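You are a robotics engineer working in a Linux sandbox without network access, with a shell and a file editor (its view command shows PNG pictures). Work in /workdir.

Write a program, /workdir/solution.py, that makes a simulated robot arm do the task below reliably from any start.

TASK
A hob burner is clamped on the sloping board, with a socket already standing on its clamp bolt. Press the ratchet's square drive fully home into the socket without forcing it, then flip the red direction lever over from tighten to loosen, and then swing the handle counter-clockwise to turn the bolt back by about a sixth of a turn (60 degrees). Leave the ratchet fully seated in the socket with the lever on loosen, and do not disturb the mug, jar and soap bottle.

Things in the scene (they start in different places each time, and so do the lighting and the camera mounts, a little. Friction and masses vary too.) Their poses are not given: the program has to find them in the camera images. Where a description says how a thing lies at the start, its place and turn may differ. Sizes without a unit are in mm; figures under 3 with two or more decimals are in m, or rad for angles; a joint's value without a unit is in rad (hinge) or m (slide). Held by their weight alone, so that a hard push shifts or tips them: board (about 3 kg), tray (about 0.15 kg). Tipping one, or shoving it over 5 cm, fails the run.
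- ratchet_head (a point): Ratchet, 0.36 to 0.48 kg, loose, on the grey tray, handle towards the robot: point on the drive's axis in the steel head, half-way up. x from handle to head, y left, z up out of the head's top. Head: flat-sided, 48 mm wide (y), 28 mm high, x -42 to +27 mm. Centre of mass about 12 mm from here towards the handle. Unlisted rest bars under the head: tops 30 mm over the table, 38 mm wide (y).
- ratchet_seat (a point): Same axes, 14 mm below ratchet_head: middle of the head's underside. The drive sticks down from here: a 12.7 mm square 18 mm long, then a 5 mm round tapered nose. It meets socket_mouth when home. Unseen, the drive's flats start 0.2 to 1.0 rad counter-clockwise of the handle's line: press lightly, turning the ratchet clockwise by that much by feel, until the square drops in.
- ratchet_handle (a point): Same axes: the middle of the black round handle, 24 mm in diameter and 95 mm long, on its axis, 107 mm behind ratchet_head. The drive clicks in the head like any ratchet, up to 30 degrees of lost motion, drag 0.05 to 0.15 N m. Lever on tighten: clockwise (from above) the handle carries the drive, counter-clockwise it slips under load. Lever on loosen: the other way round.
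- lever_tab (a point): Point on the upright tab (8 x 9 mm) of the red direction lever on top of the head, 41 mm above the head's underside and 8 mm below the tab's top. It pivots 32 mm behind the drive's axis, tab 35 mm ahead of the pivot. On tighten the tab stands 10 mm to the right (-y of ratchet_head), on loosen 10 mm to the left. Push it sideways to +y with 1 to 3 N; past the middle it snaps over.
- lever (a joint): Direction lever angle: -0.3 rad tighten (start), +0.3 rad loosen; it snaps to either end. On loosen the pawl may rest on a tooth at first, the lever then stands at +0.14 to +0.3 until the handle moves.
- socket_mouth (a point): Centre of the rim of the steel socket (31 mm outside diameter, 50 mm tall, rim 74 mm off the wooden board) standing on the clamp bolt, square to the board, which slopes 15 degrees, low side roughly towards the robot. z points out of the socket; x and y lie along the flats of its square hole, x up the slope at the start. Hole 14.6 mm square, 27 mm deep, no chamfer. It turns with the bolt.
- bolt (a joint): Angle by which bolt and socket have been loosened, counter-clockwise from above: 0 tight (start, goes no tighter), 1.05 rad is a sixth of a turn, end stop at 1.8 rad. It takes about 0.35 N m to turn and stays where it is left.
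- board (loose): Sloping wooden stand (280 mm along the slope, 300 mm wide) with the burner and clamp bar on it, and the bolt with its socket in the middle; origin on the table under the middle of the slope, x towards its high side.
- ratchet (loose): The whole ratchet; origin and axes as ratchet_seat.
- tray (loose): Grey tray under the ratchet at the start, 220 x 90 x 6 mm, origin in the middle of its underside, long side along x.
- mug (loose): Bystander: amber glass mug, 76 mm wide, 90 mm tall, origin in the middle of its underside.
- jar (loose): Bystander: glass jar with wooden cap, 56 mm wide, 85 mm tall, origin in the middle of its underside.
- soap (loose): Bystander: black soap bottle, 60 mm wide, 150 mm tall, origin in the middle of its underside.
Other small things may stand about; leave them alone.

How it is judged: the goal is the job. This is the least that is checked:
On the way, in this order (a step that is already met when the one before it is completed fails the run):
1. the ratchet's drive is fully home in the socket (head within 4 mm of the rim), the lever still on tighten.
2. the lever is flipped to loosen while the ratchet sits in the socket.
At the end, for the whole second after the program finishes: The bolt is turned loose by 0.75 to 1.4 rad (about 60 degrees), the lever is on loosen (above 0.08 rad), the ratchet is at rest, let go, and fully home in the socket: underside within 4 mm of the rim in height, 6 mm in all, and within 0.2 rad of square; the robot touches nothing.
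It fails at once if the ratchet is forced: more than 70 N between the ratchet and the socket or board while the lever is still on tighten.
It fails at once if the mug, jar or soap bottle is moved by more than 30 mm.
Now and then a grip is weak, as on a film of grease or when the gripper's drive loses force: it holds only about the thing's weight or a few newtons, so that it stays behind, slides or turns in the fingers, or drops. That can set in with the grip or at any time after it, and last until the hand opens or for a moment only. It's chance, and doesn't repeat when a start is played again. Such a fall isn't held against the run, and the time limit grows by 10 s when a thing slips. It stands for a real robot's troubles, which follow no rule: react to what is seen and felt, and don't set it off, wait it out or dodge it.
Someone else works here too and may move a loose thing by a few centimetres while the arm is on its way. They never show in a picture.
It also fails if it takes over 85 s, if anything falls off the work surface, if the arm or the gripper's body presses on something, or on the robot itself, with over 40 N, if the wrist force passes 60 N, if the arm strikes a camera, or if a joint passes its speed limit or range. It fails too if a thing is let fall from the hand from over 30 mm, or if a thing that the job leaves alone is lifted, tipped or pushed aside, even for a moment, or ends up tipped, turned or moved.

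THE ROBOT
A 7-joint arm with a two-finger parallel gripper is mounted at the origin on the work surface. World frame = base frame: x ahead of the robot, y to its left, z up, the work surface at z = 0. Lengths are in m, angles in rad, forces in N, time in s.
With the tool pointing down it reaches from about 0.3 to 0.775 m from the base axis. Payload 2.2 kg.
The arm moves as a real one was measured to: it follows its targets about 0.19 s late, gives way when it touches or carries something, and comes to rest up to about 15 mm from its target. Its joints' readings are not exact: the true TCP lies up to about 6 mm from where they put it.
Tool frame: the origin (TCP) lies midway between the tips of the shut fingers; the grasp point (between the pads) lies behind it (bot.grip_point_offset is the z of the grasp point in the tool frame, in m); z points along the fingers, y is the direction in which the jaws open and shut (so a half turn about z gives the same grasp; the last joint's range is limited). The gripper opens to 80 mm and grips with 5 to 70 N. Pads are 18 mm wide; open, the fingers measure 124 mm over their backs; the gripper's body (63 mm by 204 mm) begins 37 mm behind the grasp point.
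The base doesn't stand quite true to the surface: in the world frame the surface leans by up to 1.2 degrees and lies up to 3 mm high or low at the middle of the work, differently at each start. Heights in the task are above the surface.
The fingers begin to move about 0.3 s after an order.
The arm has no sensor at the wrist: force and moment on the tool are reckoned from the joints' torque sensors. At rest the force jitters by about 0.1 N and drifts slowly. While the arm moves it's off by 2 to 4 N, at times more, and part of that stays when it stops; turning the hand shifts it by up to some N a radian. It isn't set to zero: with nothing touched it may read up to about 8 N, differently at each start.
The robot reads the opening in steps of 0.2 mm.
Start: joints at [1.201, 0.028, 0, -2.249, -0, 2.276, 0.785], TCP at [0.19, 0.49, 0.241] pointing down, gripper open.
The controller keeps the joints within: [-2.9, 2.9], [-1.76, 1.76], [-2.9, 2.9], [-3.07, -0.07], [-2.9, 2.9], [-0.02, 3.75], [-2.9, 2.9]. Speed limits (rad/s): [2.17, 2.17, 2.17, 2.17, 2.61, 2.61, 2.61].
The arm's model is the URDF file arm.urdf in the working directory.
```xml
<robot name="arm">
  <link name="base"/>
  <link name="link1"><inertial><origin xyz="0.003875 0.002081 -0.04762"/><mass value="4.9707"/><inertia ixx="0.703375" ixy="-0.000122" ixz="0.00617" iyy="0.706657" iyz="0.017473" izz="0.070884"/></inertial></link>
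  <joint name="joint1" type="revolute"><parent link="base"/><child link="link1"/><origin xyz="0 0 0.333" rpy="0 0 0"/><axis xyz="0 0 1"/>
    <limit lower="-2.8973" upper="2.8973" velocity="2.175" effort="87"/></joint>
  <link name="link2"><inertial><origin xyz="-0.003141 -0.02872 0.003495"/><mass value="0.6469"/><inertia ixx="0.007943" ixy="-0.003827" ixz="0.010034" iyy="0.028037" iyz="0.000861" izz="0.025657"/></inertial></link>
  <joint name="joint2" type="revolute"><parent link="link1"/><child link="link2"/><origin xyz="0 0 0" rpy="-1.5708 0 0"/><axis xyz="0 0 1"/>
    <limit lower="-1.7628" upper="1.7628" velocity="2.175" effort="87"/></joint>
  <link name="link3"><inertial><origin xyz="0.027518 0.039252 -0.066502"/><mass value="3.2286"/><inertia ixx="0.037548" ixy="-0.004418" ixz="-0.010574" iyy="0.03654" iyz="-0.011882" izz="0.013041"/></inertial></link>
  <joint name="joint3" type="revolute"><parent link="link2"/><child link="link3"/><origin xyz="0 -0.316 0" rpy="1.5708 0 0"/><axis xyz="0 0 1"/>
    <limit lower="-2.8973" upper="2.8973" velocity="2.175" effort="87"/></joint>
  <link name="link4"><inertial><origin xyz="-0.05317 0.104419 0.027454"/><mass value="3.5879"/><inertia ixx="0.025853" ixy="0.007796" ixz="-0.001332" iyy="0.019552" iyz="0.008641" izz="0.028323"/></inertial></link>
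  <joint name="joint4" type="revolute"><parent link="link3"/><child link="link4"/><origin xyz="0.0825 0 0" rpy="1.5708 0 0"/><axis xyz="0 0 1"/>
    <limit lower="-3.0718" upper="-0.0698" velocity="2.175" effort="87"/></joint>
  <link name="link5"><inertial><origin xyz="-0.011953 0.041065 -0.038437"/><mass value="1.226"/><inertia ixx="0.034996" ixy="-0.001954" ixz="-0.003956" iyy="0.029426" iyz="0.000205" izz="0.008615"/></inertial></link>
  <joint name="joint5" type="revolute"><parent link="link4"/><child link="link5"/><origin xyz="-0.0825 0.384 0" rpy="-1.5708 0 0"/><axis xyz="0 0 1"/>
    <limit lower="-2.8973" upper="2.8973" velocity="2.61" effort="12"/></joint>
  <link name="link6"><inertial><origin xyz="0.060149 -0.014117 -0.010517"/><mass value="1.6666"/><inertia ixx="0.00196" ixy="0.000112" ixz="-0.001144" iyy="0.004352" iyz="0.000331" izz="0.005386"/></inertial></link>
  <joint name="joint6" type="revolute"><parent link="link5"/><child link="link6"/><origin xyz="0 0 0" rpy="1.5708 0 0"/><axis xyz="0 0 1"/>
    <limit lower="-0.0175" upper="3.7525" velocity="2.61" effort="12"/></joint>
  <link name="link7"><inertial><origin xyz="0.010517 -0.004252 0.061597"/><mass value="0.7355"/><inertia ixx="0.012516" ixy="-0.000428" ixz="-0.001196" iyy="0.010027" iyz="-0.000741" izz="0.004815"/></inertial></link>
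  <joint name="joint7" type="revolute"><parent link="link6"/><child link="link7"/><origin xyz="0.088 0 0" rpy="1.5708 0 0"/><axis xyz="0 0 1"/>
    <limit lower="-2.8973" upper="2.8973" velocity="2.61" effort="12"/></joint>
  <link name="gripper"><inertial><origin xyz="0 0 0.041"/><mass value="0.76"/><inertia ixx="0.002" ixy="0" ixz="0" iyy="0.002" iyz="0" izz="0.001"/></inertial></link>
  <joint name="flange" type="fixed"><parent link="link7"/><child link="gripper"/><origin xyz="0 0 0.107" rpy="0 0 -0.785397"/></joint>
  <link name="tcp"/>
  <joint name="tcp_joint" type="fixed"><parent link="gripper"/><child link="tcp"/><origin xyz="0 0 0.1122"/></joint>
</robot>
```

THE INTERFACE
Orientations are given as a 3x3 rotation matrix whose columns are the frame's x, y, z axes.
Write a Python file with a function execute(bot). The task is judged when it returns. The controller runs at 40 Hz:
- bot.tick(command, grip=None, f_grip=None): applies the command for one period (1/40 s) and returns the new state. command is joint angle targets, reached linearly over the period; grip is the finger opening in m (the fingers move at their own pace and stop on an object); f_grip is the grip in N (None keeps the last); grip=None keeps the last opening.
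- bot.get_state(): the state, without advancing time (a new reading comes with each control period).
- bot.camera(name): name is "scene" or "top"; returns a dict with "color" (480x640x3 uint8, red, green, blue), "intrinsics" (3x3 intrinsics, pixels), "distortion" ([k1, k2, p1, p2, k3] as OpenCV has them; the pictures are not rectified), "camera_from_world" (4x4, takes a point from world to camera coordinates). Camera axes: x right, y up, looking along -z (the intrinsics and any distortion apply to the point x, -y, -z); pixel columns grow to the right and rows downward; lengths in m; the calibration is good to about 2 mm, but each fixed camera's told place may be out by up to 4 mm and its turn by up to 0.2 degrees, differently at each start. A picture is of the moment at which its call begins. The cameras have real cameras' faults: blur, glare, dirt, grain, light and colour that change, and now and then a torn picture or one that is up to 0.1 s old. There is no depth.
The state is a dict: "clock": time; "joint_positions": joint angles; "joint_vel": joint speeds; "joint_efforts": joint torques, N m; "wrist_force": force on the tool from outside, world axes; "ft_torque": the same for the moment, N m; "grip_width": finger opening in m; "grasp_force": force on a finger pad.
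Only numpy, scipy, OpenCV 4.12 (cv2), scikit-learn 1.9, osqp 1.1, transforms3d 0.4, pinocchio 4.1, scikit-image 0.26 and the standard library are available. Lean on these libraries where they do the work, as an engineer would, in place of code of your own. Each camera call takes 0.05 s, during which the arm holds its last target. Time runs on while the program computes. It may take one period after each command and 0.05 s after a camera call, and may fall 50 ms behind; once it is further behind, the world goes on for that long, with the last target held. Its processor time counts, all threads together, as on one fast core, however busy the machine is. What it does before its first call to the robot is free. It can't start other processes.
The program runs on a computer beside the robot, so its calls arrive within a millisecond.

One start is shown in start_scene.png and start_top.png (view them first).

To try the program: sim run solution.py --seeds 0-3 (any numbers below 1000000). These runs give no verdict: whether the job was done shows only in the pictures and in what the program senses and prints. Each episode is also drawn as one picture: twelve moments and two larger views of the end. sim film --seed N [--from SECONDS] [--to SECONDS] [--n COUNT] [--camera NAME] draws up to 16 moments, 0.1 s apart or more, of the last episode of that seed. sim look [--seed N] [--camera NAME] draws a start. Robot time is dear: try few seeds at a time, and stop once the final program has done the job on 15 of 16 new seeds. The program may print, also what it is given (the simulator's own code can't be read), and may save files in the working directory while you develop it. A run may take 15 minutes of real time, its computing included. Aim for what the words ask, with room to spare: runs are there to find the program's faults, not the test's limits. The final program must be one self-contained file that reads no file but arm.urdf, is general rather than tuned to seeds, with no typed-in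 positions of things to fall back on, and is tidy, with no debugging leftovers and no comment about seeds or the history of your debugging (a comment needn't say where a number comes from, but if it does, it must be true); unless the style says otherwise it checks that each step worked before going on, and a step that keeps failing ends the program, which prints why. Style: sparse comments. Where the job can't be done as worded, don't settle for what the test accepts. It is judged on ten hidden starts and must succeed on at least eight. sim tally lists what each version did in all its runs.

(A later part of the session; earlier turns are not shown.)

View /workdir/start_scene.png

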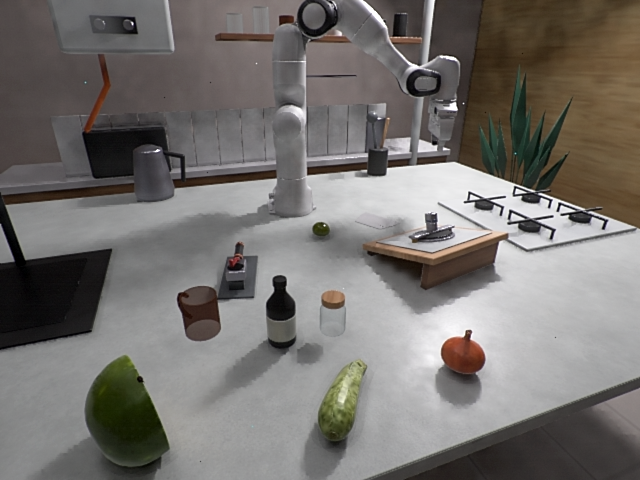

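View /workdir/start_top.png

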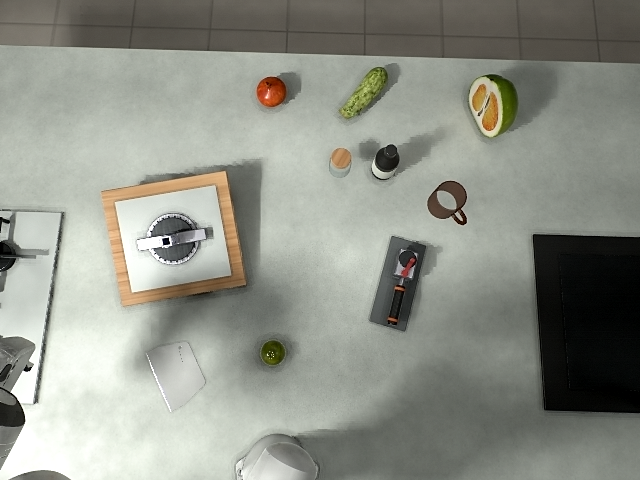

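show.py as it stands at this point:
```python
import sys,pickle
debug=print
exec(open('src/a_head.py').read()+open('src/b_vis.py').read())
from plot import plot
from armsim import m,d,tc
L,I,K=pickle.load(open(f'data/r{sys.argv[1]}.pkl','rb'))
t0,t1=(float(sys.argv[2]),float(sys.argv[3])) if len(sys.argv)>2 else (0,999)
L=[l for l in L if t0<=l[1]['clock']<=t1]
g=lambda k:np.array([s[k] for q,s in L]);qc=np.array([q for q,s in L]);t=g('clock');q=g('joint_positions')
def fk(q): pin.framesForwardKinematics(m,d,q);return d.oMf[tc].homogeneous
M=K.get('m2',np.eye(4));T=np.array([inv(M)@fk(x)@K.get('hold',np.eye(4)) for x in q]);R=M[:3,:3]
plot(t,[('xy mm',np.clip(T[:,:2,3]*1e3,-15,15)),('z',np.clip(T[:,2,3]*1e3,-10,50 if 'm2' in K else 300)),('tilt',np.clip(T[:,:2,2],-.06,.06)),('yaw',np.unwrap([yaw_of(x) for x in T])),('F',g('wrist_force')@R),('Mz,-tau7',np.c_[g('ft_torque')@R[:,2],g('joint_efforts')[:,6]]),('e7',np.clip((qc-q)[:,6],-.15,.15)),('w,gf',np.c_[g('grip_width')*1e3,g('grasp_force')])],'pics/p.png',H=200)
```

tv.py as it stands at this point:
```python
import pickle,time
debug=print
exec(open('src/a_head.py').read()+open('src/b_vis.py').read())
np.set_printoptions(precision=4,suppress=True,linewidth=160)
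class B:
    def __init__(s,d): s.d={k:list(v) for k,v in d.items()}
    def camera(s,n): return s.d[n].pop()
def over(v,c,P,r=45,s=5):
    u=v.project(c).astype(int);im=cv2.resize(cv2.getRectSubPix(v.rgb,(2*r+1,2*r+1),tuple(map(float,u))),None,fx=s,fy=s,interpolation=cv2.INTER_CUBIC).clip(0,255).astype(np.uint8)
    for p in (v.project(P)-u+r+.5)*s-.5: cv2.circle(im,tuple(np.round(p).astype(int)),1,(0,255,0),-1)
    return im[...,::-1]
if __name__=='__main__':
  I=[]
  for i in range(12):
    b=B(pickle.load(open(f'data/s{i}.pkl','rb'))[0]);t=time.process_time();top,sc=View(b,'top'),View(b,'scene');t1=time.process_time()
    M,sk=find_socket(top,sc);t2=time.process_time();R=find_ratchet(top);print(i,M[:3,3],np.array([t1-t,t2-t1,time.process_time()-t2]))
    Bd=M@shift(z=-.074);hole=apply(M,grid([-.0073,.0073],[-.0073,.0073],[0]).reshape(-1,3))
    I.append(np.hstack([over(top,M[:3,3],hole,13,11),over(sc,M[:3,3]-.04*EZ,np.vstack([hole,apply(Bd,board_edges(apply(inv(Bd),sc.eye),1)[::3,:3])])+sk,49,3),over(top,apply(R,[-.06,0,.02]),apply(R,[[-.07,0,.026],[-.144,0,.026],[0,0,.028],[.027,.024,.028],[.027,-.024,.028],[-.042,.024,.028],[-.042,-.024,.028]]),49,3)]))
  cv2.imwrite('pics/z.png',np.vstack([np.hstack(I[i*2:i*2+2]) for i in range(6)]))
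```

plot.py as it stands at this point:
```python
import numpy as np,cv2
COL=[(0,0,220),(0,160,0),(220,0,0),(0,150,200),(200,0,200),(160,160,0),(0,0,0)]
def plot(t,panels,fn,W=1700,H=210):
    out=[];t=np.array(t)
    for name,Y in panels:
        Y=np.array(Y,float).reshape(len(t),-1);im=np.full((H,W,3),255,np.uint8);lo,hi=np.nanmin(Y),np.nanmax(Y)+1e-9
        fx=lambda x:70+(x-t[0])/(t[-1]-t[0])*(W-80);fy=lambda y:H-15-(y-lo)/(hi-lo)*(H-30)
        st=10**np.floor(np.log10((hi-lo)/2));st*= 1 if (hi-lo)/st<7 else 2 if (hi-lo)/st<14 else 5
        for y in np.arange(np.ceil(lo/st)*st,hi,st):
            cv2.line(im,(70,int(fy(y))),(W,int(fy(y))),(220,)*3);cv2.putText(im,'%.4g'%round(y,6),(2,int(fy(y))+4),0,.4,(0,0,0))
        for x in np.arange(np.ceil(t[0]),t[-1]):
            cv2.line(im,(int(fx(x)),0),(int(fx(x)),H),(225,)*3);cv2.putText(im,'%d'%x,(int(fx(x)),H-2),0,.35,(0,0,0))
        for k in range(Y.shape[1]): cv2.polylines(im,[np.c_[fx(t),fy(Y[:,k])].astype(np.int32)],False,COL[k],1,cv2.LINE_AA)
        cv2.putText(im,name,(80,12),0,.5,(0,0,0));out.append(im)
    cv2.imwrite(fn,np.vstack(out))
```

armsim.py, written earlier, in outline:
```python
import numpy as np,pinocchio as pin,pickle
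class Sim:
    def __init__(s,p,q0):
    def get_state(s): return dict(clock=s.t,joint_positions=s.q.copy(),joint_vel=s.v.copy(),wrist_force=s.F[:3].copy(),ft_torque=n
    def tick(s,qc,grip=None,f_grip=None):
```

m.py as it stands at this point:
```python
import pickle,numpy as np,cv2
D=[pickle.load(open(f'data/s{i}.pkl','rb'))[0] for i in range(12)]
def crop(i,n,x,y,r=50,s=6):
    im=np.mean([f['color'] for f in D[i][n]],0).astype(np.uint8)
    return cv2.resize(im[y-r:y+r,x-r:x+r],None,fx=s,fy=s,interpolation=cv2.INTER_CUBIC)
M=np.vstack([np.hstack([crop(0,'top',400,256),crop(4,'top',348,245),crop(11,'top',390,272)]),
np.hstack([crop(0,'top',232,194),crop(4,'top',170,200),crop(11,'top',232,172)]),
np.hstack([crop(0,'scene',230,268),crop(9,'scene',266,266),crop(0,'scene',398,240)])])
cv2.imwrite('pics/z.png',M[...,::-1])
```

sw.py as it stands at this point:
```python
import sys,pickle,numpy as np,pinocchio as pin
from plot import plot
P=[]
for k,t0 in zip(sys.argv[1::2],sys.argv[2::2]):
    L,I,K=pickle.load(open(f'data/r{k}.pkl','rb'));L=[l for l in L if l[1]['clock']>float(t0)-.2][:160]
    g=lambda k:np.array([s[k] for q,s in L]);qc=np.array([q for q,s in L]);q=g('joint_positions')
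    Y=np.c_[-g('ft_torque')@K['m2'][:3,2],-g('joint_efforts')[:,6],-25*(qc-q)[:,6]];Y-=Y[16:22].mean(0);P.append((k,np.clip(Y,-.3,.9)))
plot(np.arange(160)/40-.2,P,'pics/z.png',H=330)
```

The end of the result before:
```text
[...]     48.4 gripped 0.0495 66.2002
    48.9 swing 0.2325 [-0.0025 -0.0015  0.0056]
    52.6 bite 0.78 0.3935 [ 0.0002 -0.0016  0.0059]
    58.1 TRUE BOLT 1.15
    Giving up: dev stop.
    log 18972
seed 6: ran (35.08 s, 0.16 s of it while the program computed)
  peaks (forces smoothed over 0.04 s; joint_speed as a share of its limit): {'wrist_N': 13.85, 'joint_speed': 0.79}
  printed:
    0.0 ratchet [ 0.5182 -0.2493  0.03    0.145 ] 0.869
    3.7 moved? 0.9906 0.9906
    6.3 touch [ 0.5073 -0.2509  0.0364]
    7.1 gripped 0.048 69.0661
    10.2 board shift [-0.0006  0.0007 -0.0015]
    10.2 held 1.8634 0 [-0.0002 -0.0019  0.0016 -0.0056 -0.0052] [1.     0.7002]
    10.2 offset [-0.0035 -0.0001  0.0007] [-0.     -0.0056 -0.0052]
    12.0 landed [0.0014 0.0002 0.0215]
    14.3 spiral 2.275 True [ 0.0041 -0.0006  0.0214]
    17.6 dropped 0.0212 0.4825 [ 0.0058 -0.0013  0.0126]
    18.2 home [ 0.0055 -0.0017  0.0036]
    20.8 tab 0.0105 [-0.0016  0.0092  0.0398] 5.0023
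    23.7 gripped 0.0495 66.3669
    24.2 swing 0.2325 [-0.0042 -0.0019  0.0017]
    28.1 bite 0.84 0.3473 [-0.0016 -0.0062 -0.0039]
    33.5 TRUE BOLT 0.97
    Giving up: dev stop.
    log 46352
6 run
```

```bash
cd /workdir; python show.py 18972 5 44; cp pics/p.png pics/p2.png; python show.py 46352 11 30; sim film --seed 6 --from 18 --to 28.5 --n 6 --camera scene; python - <<'E'
import pickle,itertools
from tv import *
r=[]
for key in ('18972','46352','08293'):
    L,I,K=pickle.load(open(f'data/r{key}.pkl','rb'))
    G=[(t,n,[x[2] for x in g]) for (t,n),g in itertools.groupby(I,lambda x:x[:2]) if n=='scene']
    r.append(np.vstack([over(View(B({'scene':g[2]}),'scene'),K['mouth'][:3,3]-.02*EY+.02*EZ,np.zeros((1,3)),40,7) for g in G[-3:-1]]))
cv2.imwrite('pics/z.png',np.hstack(r))
E
```

View /workdir/pics/p.png

View /workdir/pics/p2.png

View /workdir/pics/z.png

```text
picture: /workdir/pics/part_0_6.png
```

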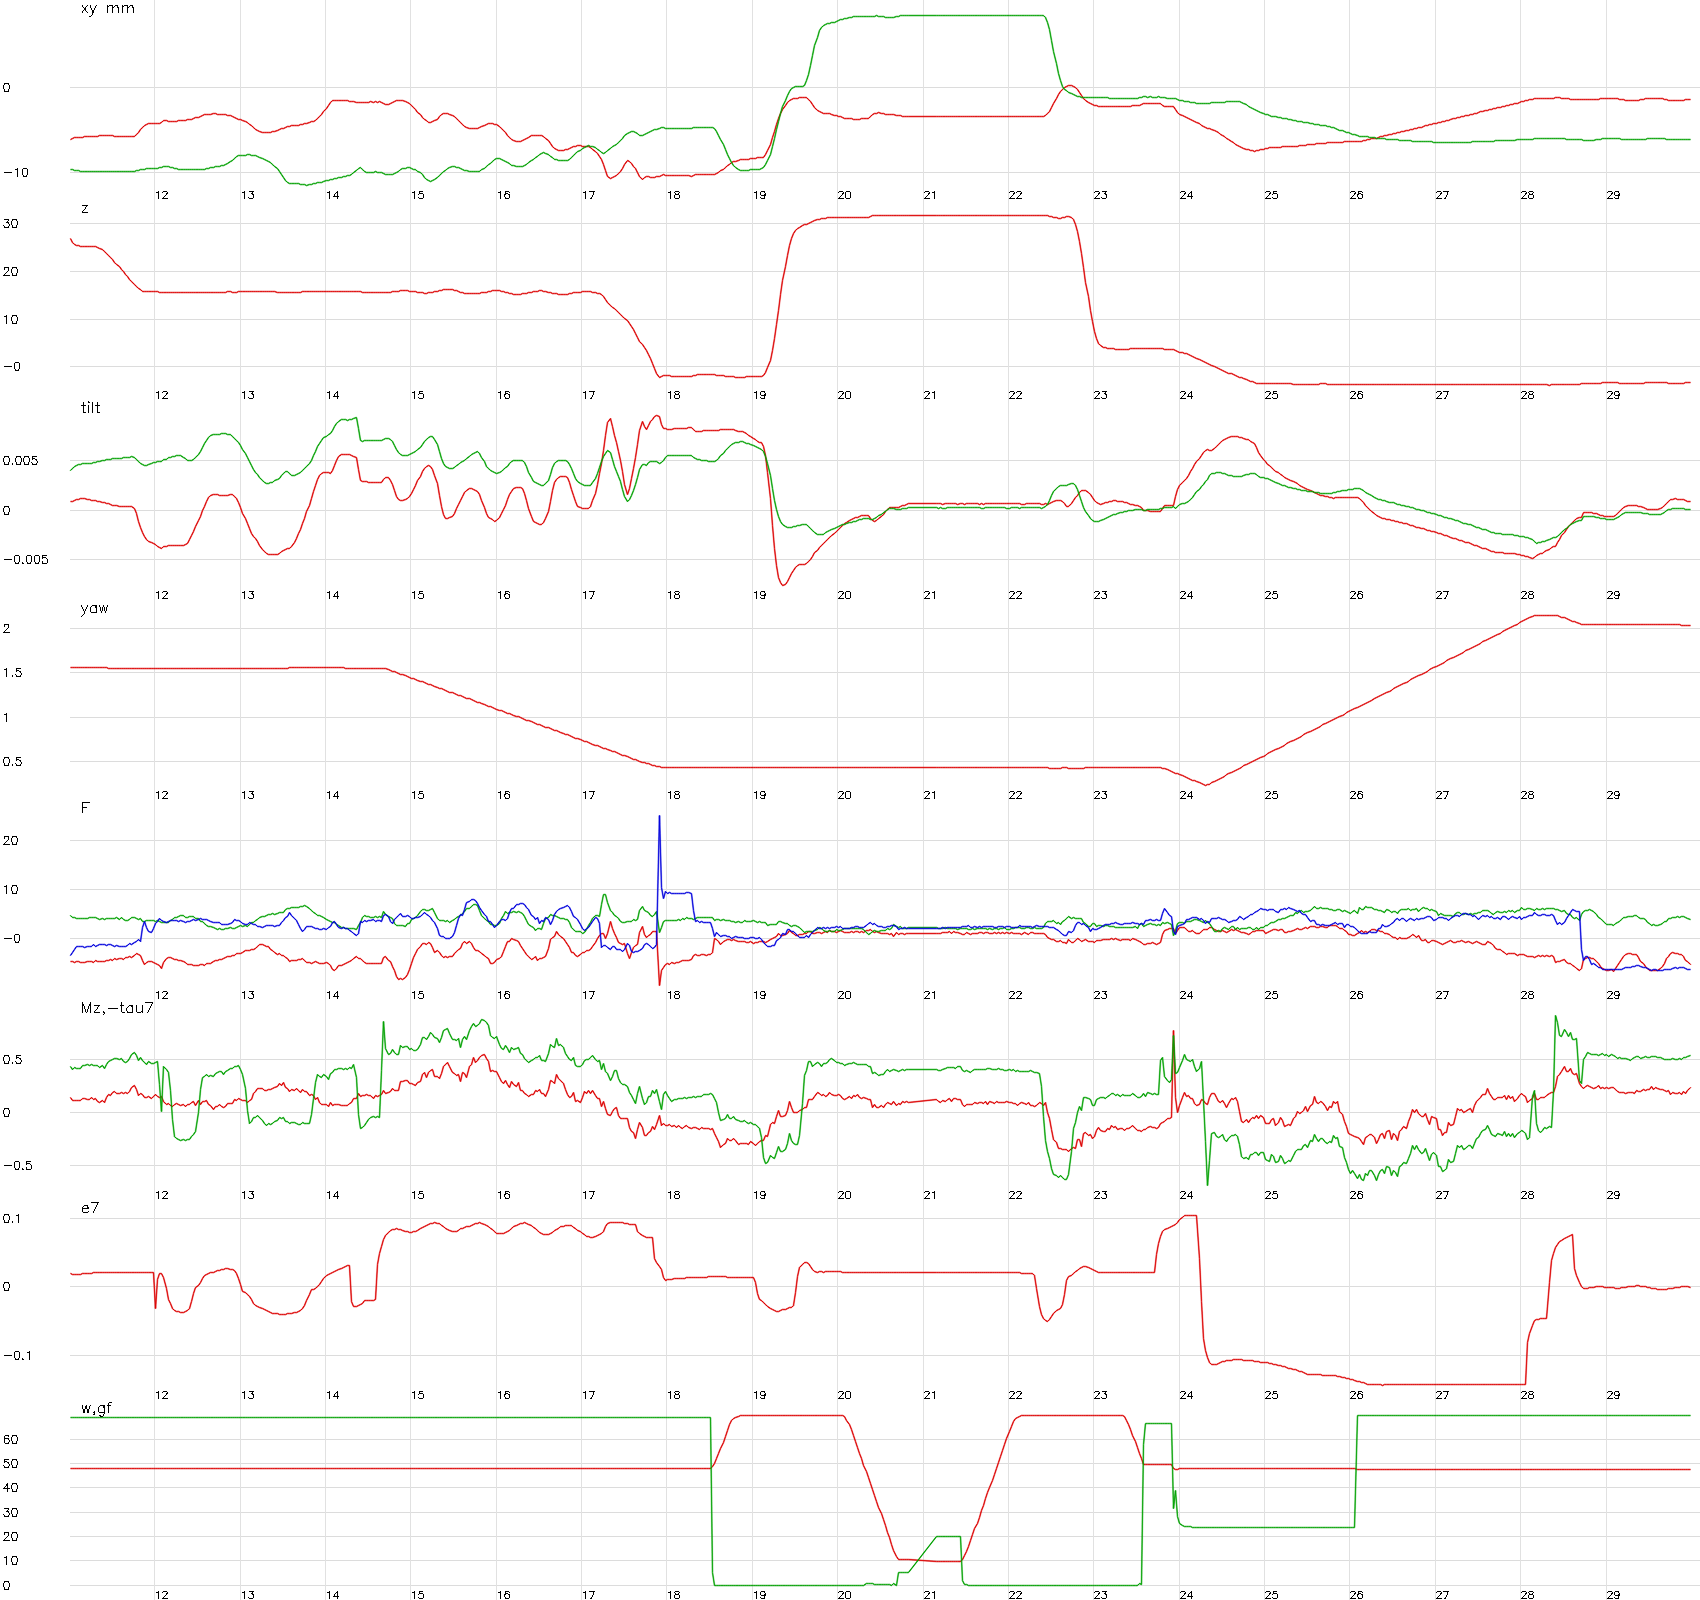

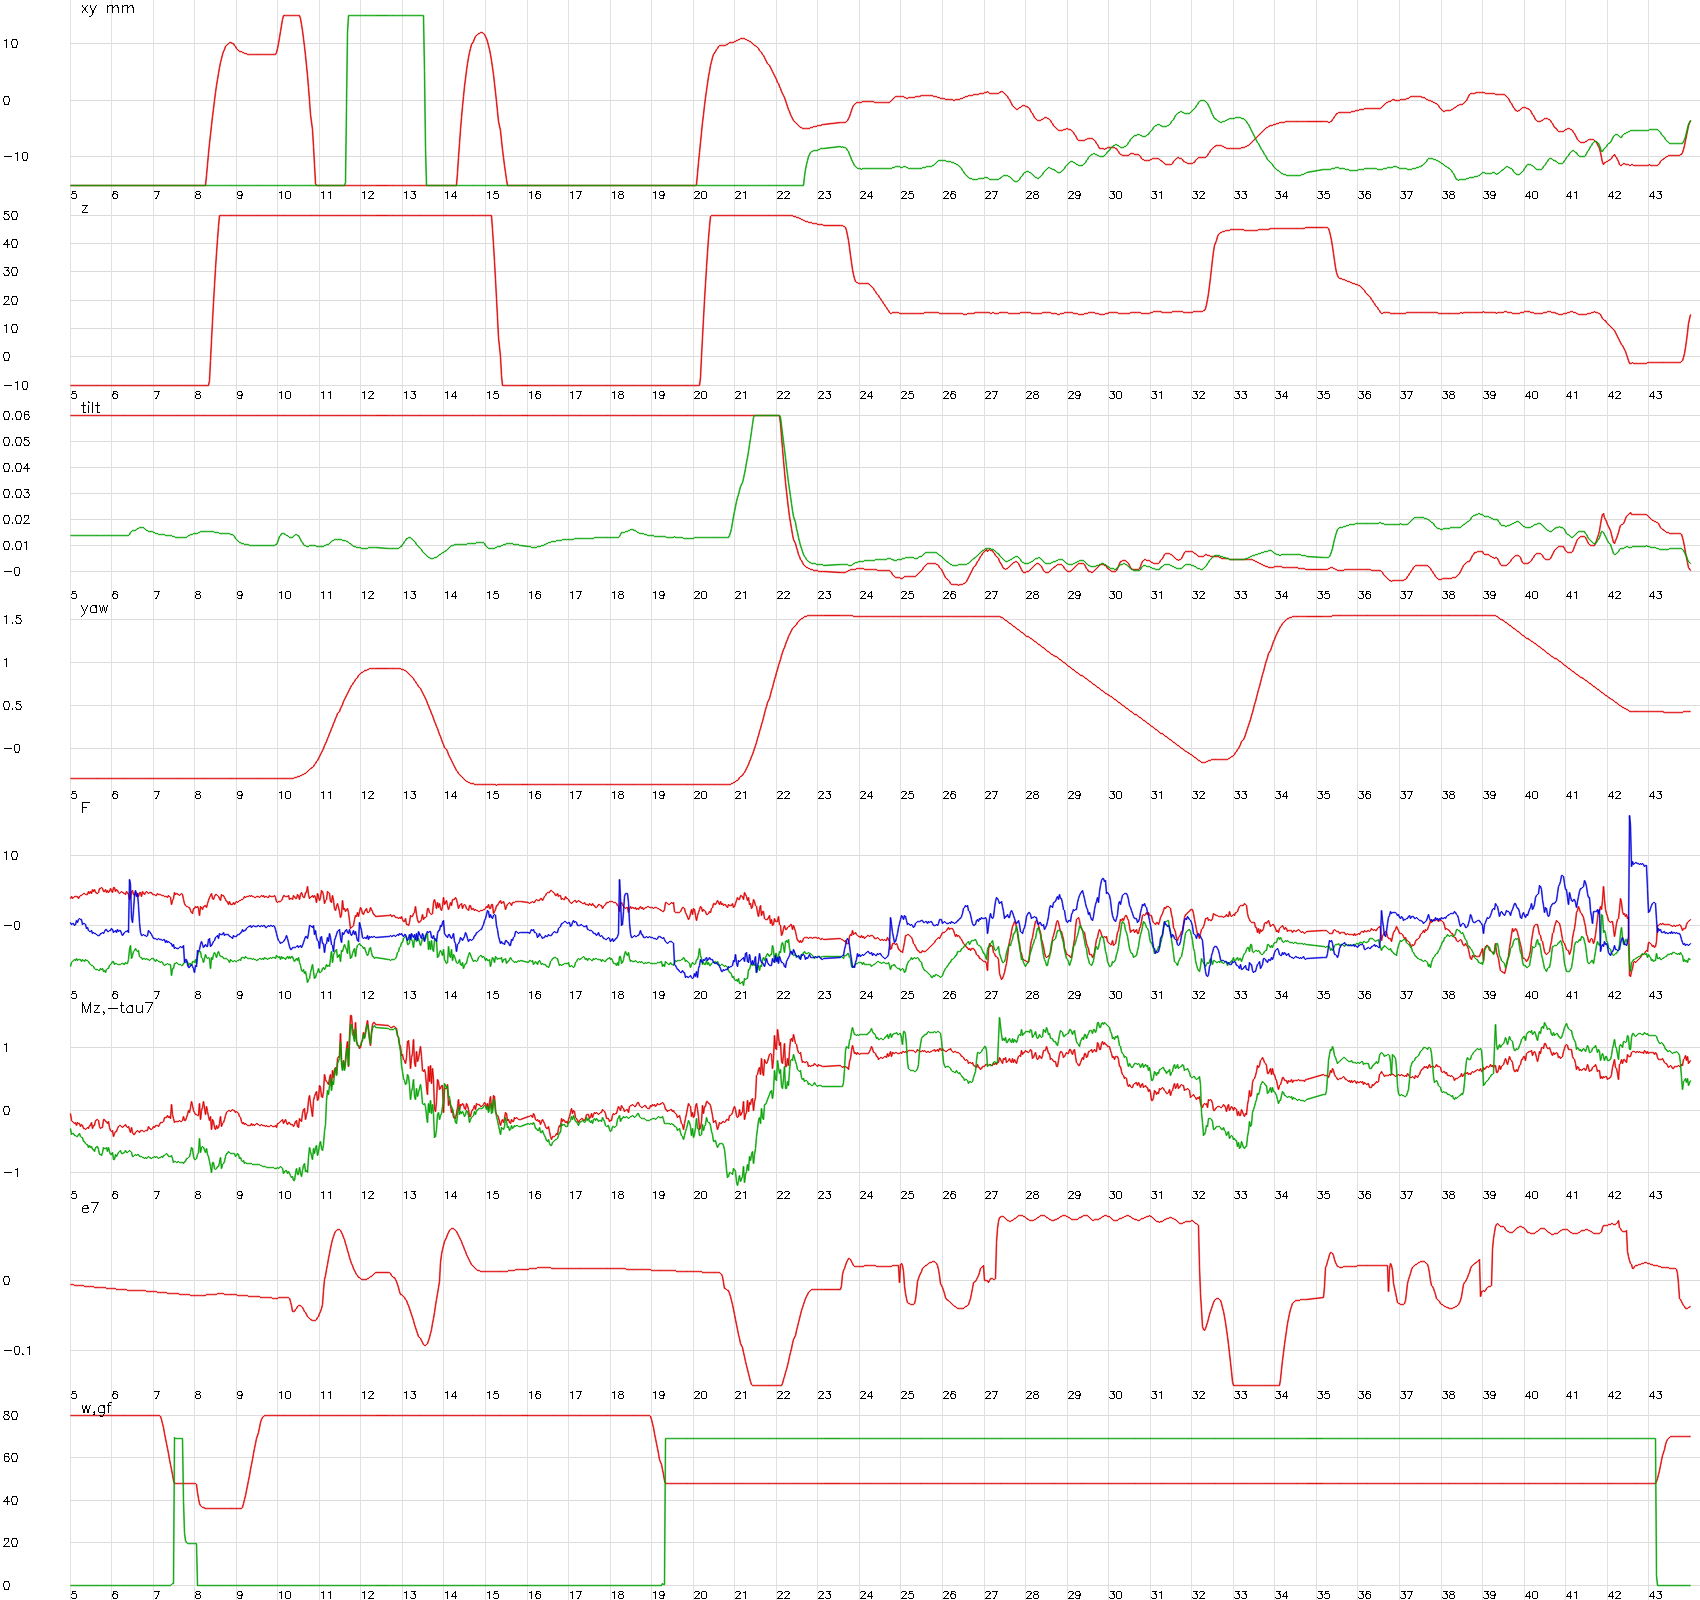

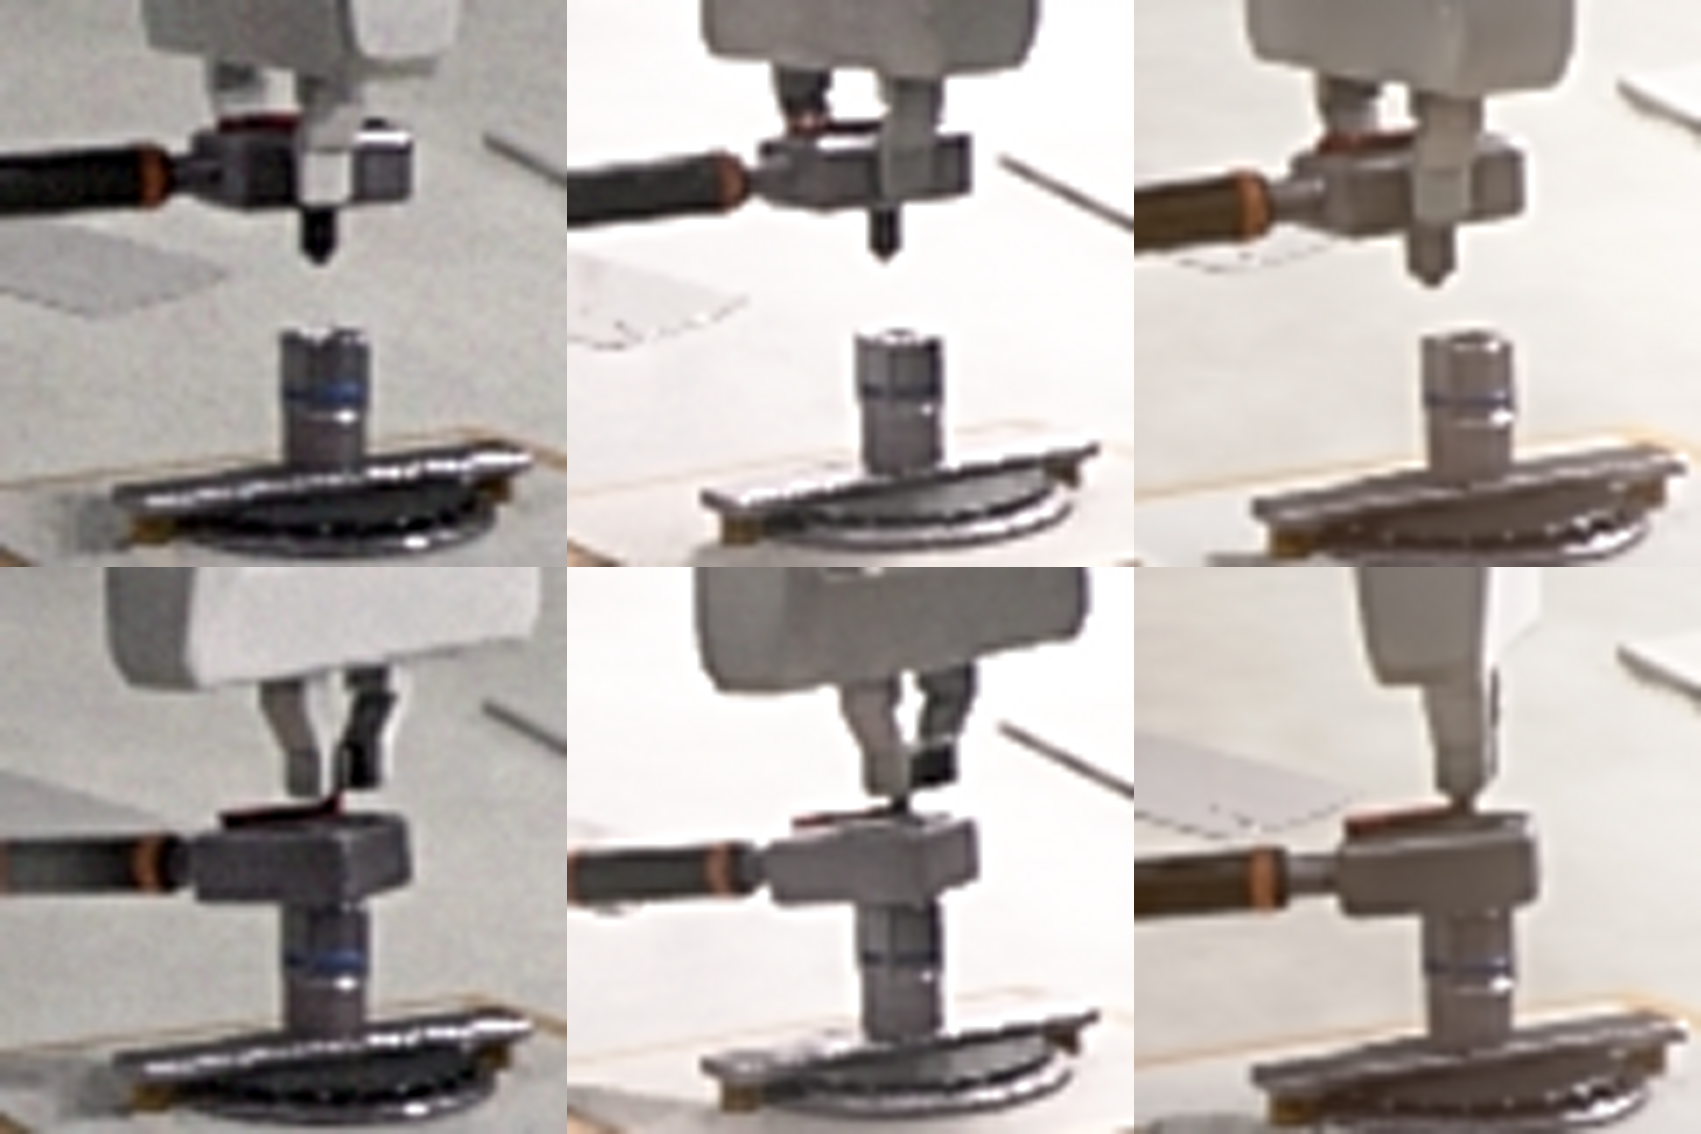

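```bash
cd /workdir; cat > sw.py <<'E'
import sys,pickle,numpy as np,pinocchio as pin
from plot import plot
from armsim import m,d,fl
P=[]
for k,t0 in zip(sys.argv[1::2],sys.argv[2::2]):
    L,I,K=pickle.load(open(f'data/r{k}.pkl','rb'));L=[l for l in L if l[1]['clock']>float(t0)-.2][:160]
    g=lambda k:np.array([s[k] for q,s in L]);qc=np.array([q for q,s in L]);q=g('joint_positions');o=[]
    for i in range(160):
        J=pin.computeFrameJacobian(m,d,q[i],fl,pin.LOCAL)[5];e=qc[max(i-4,0)]-q[i];v=(q[i]-q[max(i-1,0)])*40
        o.append(10*e[6]+15*J@e-v[6]-1.4*J@v)
    Y=np.c_[-g('ft_torque')@K['m2'][:3,2],-np.array(o)];print(Y[18:24].mean(0));Y-=Y[18:24].mean(0);P.append((k,np.clip(Y,-.3,.7)))
plot(np.arange(160)/40-.2,P,'pics/z.png',H=260)
E
python sw.py 52283 22.1 53609 21.1 08293 20.0 78256 21.0 18972 48.9 46352 24.2
```

View /workdir/pics/z.png

```text
[0.27506184 0.41307225]
[0.25127858 0.42930235]
[0.03130271 0.41745306]
[0.40923174 0.41014534]
[-0.72816157  0.37178046]
[-0.08854871  0.37165213]
```

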